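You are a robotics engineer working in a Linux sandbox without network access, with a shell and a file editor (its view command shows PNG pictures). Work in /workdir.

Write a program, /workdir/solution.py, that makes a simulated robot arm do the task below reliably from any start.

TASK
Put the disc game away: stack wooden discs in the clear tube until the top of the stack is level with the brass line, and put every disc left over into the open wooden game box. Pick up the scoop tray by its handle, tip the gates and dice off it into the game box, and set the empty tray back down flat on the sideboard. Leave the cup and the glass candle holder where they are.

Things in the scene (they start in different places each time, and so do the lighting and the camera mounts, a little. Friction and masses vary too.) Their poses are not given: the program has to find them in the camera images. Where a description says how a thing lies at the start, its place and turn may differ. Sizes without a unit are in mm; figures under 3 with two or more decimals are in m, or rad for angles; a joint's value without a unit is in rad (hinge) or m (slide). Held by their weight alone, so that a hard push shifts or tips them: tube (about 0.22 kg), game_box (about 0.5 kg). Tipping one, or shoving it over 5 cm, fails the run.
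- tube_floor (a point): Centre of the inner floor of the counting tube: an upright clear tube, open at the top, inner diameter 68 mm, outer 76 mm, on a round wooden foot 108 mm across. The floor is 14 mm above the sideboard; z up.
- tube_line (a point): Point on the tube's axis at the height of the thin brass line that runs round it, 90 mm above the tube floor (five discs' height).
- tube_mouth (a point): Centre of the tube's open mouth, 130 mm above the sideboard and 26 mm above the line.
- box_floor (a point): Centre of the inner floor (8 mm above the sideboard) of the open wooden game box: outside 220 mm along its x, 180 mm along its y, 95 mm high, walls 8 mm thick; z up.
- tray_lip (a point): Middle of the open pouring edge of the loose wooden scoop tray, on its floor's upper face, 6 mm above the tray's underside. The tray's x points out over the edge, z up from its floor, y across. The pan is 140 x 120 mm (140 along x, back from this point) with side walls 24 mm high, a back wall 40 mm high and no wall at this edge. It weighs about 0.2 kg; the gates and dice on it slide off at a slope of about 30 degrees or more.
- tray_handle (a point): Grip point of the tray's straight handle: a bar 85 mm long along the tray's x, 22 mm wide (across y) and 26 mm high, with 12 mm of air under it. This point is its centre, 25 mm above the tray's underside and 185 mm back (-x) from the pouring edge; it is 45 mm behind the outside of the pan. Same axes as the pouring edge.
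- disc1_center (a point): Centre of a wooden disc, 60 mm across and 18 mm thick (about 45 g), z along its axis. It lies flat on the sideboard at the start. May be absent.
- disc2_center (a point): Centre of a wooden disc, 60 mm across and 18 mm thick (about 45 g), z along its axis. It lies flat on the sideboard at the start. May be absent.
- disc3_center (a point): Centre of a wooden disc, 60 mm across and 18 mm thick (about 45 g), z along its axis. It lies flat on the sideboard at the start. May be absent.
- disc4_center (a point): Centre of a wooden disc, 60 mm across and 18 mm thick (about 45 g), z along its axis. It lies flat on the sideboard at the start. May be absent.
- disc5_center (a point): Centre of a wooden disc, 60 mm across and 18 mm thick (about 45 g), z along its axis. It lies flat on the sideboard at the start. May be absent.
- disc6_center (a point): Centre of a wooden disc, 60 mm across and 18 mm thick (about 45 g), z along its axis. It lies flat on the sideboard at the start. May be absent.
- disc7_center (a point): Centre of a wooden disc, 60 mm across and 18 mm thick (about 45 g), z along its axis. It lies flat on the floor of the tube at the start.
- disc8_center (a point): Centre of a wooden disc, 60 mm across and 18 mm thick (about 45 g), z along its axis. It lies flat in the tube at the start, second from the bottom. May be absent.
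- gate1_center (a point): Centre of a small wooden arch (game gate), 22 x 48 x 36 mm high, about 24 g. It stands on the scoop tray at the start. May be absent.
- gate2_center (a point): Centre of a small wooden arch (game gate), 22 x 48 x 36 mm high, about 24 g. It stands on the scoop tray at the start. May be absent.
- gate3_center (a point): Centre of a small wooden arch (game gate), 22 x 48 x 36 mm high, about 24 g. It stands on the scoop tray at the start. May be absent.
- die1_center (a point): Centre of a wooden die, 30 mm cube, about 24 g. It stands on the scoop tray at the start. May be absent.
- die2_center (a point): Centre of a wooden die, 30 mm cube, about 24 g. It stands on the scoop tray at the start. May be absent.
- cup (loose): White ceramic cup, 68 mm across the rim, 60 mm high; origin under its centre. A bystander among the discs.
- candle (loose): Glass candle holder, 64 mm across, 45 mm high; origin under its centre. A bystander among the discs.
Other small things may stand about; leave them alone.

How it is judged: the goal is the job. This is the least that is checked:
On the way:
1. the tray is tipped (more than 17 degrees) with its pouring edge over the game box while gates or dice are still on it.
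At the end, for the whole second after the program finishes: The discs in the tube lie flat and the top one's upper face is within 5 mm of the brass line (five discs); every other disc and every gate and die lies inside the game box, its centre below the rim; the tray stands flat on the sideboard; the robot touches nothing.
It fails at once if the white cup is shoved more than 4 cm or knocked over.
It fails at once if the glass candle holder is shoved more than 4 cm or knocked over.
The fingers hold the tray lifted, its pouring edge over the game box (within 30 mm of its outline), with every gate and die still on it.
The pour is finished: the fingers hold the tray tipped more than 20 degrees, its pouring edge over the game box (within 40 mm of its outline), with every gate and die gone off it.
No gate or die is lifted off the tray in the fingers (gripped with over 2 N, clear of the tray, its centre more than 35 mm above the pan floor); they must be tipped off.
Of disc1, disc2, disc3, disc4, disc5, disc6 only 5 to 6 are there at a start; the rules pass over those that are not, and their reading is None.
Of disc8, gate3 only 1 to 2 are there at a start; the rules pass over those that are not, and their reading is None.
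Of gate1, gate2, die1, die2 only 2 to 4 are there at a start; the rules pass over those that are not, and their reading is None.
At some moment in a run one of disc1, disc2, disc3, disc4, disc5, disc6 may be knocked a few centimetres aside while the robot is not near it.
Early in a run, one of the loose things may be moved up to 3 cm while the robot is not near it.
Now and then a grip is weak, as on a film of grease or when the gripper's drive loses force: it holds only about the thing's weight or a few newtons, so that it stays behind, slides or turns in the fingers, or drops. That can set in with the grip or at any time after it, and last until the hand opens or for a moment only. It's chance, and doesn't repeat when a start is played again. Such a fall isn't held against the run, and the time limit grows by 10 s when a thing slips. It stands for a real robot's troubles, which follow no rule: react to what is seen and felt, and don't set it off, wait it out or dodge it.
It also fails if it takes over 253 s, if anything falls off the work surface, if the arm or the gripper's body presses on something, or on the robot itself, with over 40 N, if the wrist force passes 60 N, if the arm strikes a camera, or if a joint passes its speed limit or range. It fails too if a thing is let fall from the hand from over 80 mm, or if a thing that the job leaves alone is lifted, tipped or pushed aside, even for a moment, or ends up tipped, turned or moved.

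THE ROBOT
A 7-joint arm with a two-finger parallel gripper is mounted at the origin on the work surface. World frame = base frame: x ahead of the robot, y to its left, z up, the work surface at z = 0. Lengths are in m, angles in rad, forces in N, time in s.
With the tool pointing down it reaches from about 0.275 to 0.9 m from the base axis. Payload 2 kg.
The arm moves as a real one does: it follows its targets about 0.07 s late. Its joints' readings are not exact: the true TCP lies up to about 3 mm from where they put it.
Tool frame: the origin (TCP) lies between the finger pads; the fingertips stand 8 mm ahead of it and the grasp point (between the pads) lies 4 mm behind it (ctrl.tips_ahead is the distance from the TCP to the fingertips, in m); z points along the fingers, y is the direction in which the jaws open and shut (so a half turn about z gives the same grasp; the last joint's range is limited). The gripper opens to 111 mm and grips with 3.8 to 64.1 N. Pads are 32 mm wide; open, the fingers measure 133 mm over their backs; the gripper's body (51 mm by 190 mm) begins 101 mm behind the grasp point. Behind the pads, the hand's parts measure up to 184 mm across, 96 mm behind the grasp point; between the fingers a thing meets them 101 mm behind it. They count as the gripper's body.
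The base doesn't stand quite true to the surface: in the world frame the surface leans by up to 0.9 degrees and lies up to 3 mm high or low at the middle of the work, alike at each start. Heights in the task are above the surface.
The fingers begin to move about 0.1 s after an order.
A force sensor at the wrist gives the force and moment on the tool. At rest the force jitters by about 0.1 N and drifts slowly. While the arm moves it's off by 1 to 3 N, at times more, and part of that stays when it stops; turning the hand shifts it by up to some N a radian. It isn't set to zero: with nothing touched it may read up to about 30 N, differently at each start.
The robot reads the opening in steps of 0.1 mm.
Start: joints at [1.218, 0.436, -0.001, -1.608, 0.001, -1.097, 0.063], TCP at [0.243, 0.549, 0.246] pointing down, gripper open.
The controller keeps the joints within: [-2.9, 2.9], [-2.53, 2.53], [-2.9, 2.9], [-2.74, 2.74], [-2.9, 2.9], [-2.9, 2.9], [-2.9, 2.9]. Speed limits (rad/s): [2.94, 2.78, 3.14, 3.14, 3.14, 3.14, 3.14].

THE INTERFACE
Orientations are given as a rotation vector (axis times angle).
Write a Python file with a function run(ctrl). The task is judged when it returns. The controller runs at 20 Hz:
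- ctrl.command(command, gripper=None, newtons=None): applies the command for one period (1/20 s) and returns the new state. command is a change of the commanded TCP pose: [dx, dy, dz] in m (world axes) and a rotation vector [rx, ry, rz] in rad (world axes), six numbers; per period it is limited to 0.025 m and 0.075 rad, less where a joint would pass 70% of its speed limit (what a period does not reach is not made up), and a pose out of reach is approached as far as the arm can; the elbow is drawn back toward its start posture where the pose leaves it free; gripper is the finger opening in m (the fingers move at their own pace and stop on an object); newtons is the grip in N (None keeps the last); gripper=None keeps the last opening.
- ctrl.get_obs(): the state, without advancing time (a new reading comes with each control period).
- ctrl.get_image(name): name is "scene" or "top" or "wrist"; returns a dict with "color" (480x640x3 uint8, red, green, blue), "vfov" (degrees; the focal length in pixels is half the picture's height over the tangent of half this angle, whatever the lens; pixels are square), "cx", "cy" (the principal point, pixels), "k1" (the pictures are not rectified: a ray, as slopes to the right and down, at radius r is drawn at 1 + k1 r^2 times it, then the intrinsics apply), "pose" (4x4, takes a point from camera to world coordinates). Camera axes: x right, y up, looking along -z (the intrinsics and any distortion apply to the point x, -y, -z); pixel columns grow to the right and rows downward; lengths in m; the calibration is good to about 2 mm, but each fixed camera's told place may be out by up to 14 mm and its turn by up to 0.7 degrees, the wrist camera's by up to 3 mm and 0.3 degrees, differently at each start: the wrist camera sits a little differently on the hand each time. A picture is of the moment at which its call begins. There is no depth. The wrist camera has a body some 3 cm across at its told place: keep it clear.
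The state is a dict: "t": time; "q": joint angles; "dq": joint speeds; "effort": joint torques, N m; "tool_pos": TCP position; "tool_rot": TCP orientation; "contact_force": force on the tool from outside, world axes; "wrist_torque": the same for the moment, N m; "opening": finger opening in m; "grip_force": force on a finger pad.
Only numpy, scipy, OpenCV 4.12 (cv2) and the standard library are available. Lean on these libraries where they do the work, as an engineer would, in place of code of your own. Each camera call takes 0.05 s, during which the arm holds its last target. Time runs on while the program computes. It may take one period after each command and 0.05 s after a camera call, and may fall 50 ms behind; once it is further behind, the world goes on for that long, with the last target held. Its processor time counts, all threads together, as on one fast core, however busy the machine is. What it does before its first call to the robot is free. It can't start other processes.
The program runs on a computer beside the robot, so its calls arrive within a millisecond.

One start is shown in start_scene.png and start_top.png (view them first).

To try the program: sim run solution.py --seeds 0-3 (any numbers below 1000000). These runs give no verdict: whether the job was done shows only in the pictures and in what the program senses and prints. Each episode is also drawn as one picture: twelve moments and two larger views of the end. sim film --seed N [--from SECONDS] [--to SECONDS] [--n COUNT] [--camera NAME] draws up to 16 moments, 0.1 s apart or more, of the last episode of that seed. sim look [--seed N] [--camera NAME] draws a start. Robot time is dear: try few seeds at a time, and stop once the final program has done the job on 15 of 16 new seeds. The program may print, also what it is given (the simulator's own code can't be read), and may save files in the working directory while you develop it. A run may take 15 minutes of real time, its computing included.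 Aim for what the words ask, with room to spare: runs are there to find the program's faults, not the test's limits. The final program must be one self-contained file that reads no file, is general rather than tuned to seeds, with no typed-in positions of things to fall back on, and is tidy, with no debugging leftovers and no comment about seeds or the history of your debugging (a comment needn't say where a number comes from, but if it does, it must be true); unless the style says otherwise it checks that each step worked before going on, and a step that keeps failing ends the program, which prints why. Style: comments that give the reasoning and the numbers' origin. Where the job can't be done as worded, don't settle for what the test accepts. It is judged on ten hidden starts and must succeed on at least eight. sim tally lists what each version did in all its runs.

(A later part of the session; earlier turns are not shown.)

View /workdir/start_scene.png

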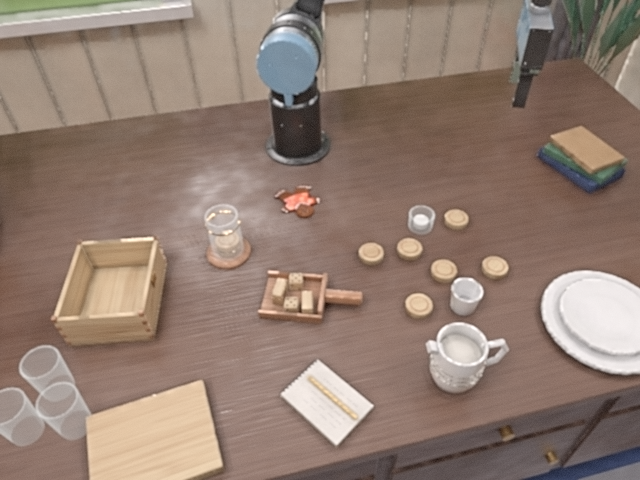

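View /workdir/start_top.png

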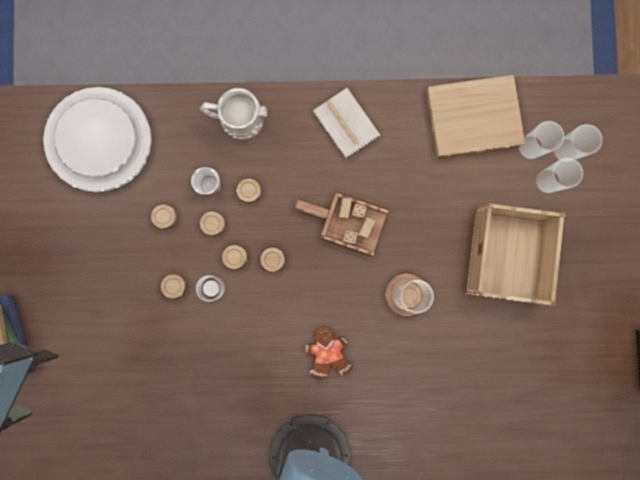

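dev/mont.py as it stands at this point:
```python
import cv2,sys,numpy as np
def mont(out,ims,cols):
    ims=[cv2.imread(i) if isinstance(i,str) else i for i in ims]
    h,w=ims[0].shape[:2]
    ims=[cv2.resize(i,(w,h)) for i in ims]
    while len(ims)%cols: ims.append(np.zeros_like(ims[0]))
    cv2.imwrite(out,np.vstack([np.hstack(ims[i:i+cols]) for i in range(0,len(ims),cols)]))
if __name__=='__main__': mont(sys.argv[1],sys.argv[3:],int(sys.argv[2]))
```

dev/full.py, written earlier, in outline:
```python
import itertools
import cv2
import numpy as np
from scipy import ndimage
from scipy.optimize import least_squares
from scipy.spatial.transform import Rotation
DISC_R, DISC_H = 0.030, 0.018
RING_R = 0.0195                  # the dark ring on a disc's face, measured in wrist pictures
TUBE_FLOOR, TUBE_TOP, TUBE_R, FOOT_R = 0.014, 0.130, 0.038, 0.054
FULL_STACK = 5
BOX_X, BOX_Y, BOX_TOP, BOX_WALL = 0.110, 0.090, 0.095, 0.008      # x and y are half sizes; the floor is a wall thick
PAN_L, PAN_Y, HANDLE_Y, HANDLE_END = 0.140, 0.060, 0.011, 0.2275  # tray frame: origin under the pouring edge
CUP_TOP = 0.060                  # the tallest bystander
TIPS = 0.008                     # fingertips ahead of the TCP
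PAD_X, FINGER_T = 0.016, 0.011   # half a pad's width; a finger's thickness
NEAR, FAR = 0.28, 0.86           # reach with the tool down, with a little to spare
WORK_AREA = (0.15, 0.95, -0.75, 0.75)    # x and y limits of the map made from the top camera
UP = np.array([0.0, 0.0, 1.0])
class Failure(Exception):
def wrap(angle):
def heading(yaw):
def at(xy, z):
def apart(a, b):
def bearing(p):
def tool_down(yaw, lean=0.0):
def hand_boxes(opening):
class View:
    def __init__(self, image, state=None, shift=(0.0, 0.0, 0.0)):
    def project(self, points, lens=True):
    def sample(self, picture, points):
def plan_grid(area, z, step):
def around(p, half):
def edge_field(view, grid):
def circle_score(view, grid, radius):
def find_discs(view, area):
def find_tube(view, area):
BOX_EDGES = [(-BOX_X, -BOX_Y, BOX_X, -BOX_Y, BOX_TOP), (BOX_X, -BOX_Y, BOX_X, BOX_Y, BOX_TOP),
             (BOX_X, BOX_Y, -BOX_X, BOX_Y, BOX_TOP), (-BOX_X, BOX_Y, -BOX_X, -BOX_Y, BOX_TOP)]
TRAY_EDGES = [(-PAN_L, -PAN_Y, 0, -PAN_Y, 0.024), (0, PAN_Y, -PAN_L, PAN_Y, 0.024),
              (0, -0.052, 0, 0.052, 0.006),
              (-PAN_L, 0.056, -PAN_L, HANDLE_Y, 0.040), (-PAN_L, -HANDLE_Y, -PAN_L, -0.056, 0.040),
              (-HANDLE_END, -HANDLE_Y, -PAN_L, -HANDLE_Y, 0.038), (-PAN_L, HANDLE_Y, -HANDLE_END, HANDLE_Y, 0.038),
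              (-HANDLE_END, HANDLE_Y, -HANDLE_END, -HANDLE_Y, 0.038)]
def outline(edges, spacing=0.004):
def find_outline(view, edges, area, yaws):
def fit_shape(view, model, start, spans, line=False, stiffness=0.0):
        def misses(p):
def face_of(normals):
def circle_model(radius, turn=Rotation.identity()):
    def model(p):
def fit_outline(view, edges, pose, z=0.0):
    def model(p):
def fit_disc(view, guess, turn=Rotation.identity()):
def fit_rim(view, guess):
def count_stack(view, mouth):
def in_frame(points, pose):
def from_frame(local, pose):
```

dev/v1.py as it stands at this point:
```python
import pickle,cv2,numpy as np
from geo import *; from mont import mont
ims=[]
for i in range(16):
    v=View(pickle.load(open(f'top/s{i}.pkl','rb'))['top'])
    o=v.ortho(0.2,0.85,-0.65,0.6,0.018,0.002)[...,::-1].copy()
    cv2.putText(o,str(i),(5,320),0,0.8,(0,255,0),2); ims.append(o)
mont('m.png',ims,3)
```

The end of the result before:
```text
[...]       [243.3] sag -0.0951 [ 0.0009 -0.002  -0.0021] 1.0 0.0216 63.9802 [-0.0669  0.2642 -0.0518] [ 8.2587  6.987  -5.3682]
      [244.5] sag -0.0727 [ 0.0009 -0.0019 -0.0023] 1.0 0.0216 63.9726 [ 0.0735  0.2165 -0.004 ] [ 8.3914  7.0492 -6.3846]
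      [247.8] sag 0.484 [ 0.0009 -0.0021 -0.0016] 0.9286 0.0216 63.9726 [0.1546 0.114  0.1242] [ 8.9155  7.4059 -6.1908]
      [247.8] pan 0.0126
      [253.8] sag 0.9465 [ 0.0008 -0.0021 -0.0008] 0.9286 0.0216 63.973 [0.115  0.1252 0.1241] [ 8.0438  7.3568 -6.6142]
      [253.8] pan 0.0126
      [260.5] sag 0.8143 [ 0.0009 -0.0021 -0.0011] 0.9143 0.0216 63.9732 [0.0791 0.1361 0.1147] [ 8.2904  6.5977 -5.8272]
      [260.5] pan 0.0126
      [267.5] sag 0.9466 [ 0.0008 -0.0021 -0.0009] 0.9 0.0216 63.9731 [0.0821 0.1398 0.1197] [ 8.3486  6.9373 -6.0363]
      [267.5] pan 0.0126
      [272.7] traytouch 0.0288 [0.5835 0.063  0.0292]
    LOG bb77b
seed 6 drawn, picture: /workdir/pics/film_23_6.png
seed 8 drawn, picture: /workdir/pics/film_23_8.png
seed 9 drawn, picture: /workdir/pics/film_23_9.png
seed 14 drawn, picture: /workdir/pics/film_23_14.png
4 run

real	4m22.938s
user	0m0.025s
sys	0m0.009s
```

```bash
cd /workdir/dev; cat > t3.py <<'E'
import pickle;from mont import *;from full import *
ims=[]
for i in range(16):
    D=pickle.load(open(f'top/s{i}.pkl','rb'));tu,_=find_tube(View(D['top']),WORK_AREA);v=View(D['scene'])
    u=v.project(at(tu,.06)).astype(int);o=cv2.resize(v.rgb[u[1]-45:u[1]+45,u[0]-35:u[0]+35,::-1],None,fx=3.4,fy=3.4,interpolation=cv2.INTER_CUBIC);cv2.putText(o,str(i),(5,25),0,.8,(0,255,0),2);ims.append(o)
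mont('m2.png',ims,8)
out=[]
for h,ts in (('f42cb',(85,62.7,43.4)),('6e0d2',(107.1,113.1,134.3)),('cb6ea',(108.1,114.1,100.5)),('bb77b',(56.8,144,150.1))):
    I,_=pickle.load(open(f'w/{h}.pkl','rb'))
    for t in ts: out.append(min([a for a in I if a[0]=='wrist'],key=lambda a:abs(a[2]['t']-t))[1]['color'][...,::-1])
mont('m.png',out,3)
E
python3 t3.py
```

View /workdir/dev/m.png

View /workdir/dev/m2.png

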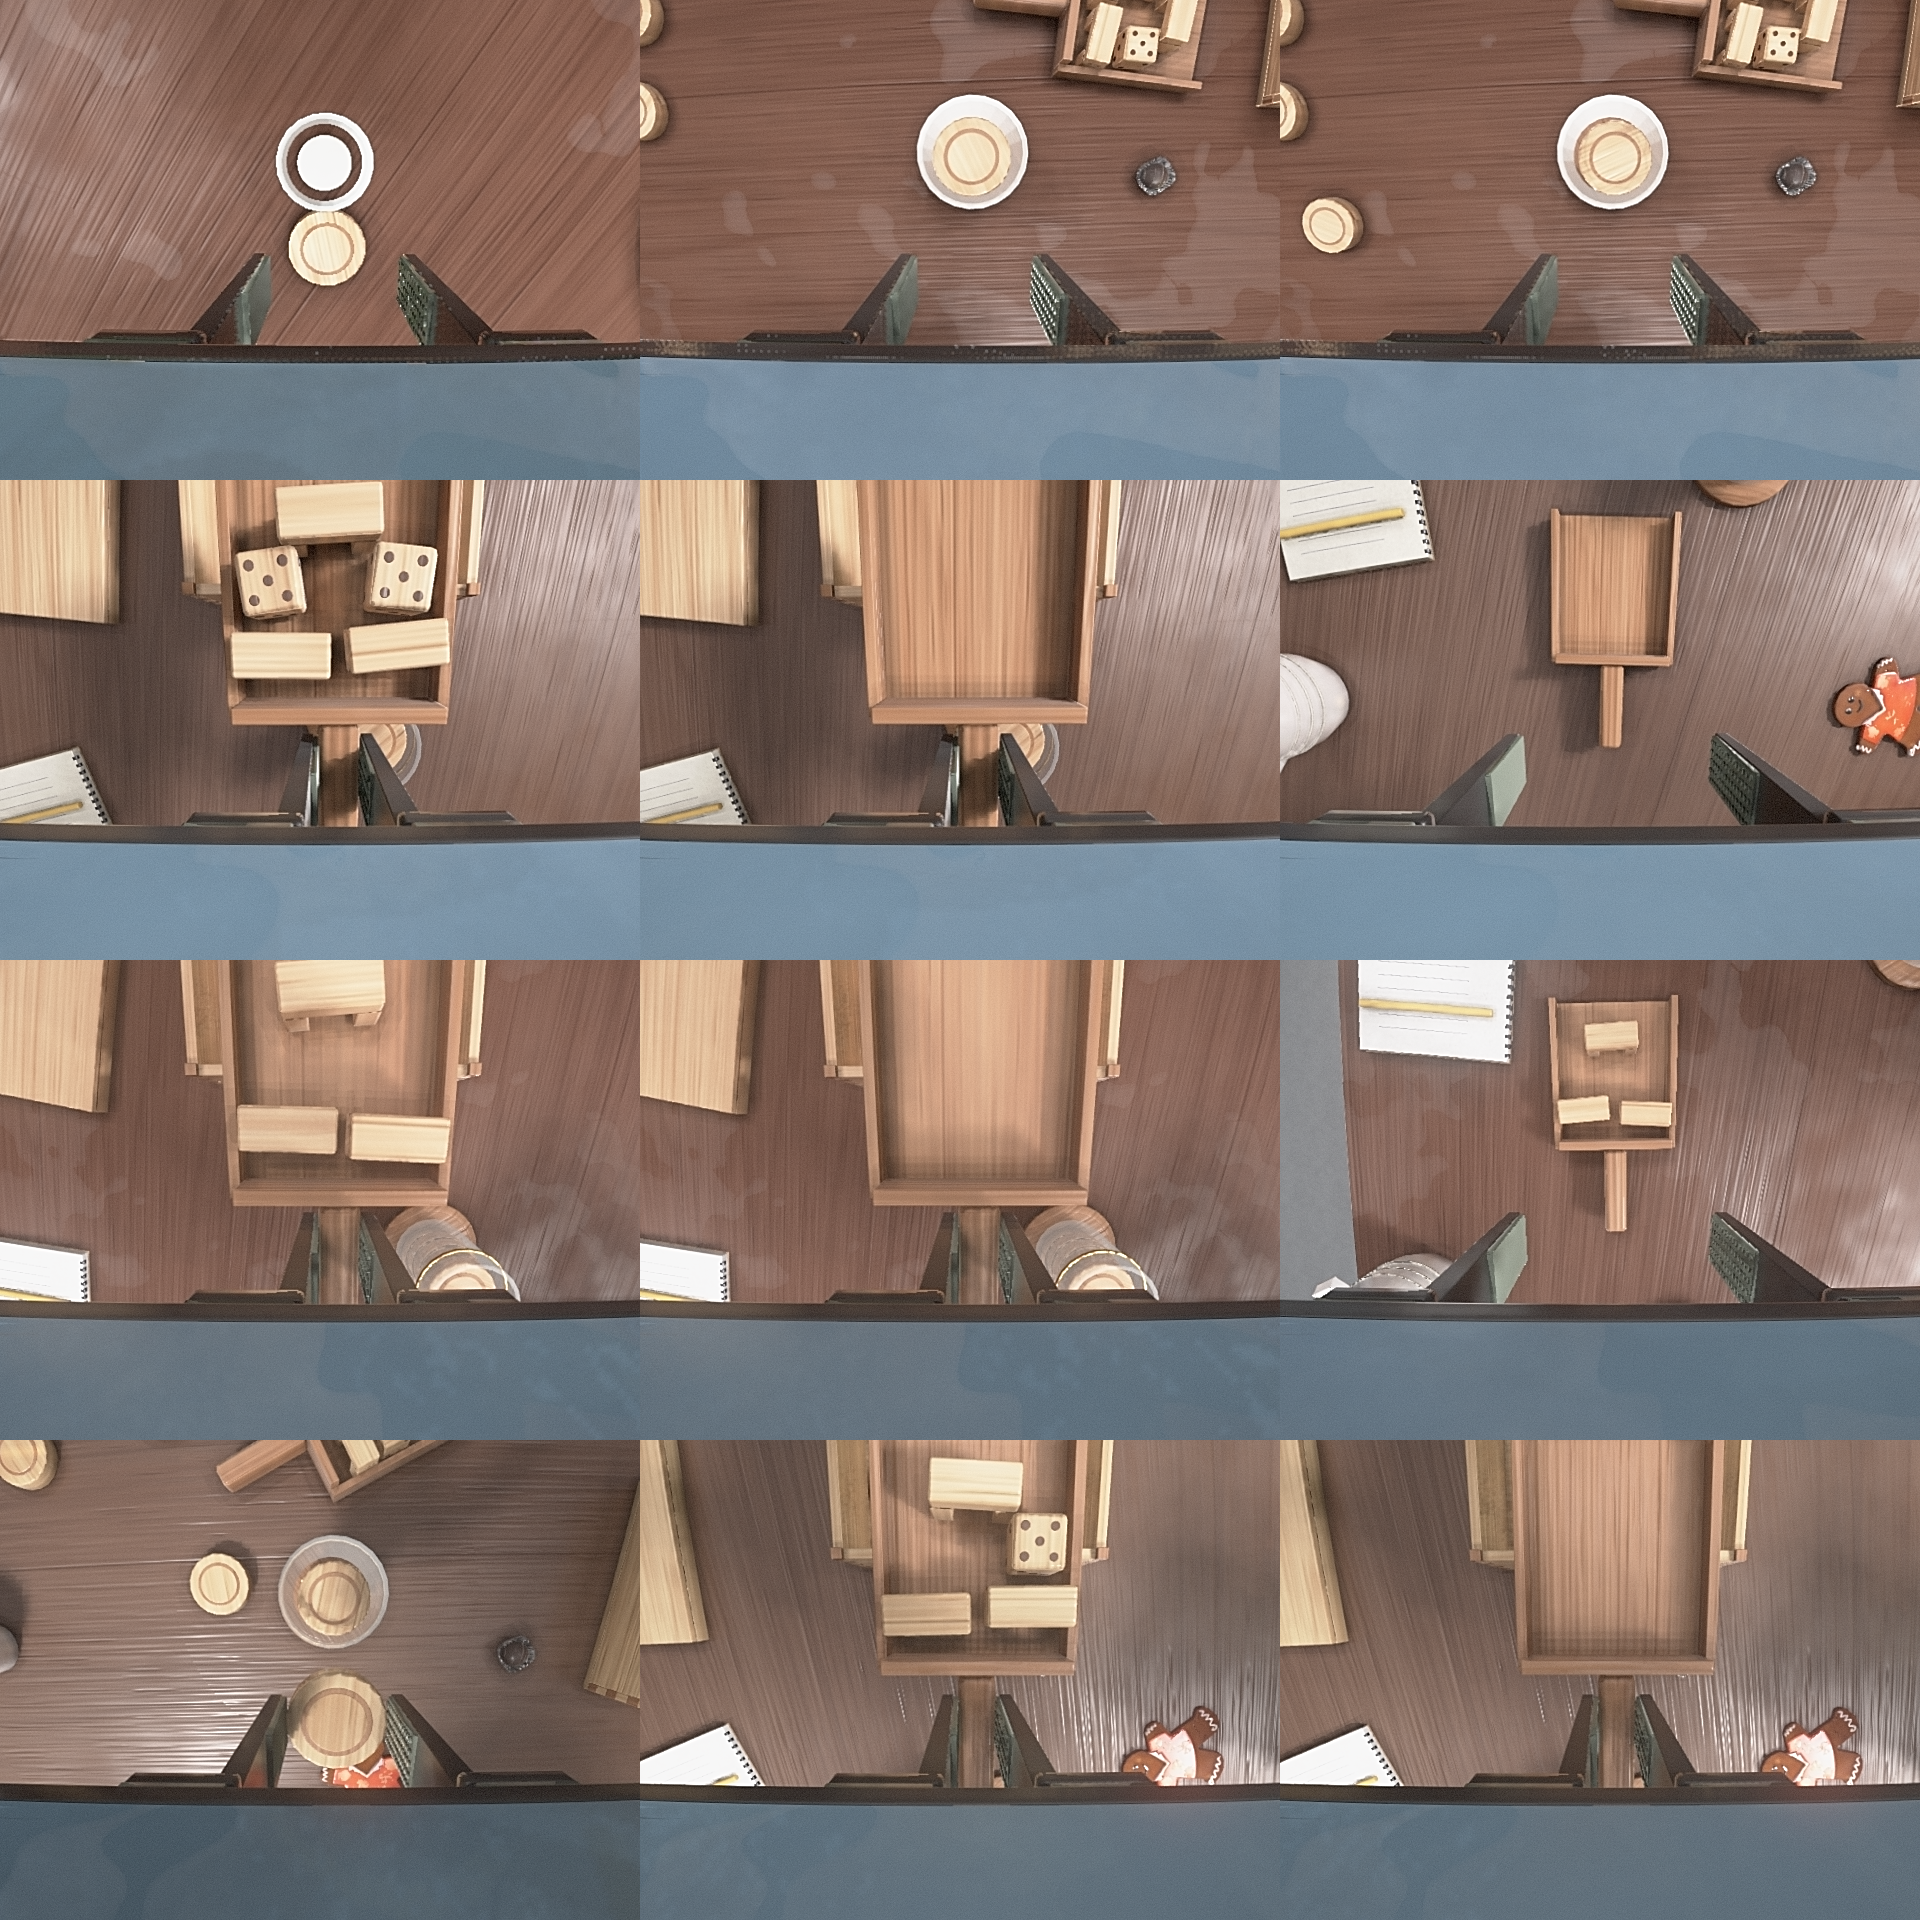

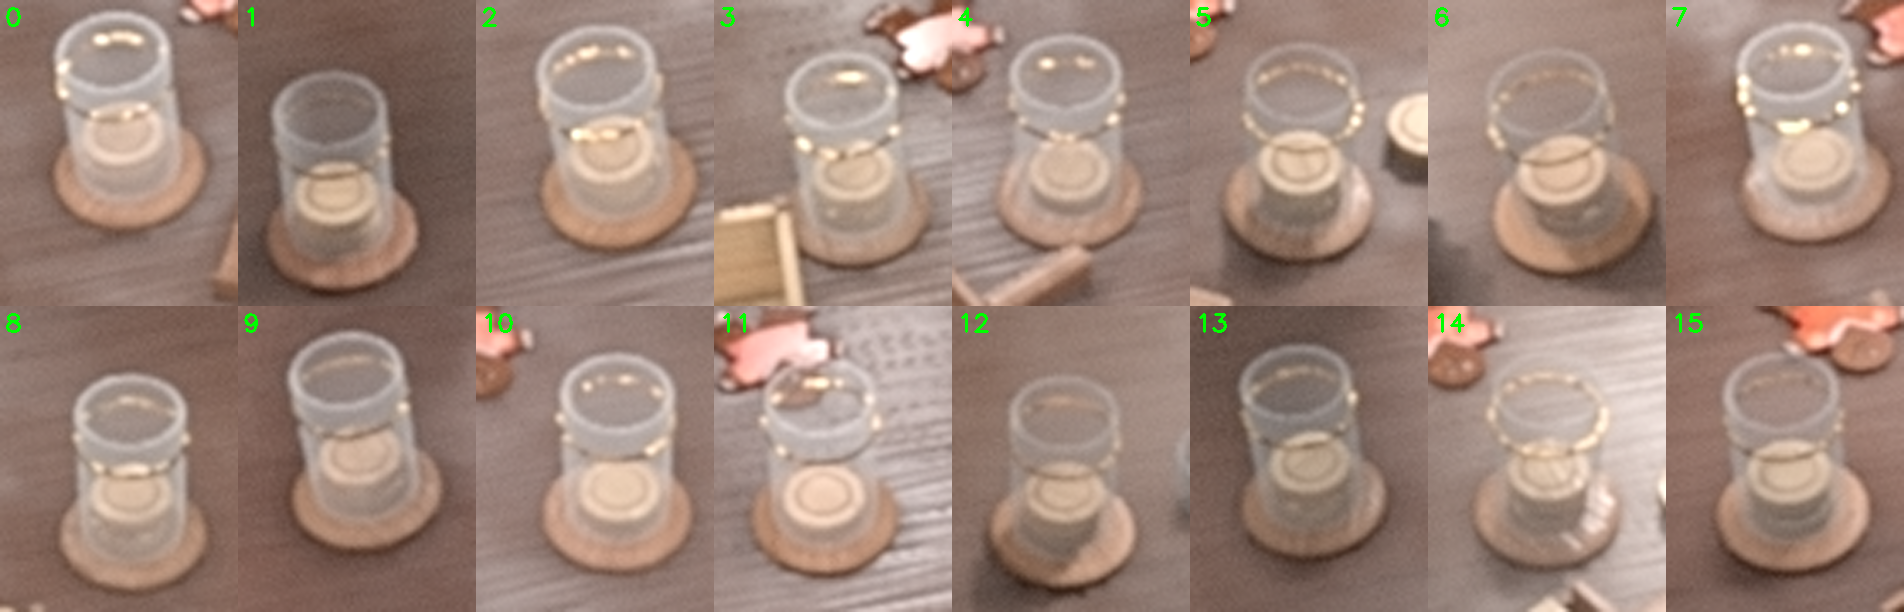

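```bash
cd /workdir/dev; cat > t4.py <<'E'
import pickle;from mont import *;from full import *
np.set_printoptions(precision=3,suppress=True,linewidth=200)
out=[]
for h,ts in (('35055',(111.2,117.2,104.2,124.5)),('6e0d2',(107.1,113.1,99.9,134.3)),('cb6ea',(108.1,114.1,100.5,135.8)),('bb77b',(144,150.1,136.9,171.3)),('f42cb',(85,62.7,43.4,7.7))):
    I,O=pickle.load(open(f'w/{h}.pkl','rb'))
    for t in ts:
        c=cv2.blur(min([a for a in I if a[0]=='wrist'],key=lambda a:abs(a[2]['t']-t))[1]['color'][:350,100:560].astype(np.float32),(3,3))
        hue=cv2.cvtColor(c/255,cv2.COLOR_RGB2HSV)[...,0]
        out.append(cv2.applyColorMap(np.clip((hue-10)/35*255,0,255).astype(np.uint8),cv2.COLORMAP_JET))
    g=np.array([[o['t'],o['grip_force'],o['opening']] for o in O])
    for a,b in {'6e0d2':[(15.8,23)],'bb77b':[(53.3,57),(139.2,141)]}.get(h,[]): print(h,g[(g[:,0]>a)&(g[:,0]<b)][::2,1].round(1))
mont('m.png',out,4)
E
python3 t4.py
```

View /workdir/dev/m.png

```text
6e0d2 [25.  13.3 12.2 12.2 12.2 12.2 12.2 12.2 12.2 12.2 12.2 12.2 12.2 12.2 12.2 12.2 12.2 12.2 12.2 12.2 12.2 12.2 12.2 12.2 12.2 12.2 12.2 12.2 12.2 12.2 12.2 12.2 12.2 12.2 12.2 12.2 12.2 12.2 12.2
 12.2 12.2 12.2 12.2 12.2 12.2 12.2 12.2 12.2 12.2 12.2 12.2 12.2 12.2 12.2 12.2 12.2 12.2 12.2 12.2 12.2 12.2 12.2 12.2 12.2 12.2 12.2 12.2 12.2 14.7 11.9 11.4 12.2]
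bb77b [25. 25. 25. 25. 25. 25. 25. 25. 25. 25. 25. 25. 25. 25. 25. 25. 25. 25. 25. 25. 25. 25. 25. 25. 25. 25. 25. 25. 25. 25. 25. 25. 25. 25. 25. 25. 25.]
bb77b [ 0.  63.9 63.9 30.4 29.5 29.5 29.5 29.5 64.  64.  64.  64.  64.  64.  64.  64.  64. ]
```

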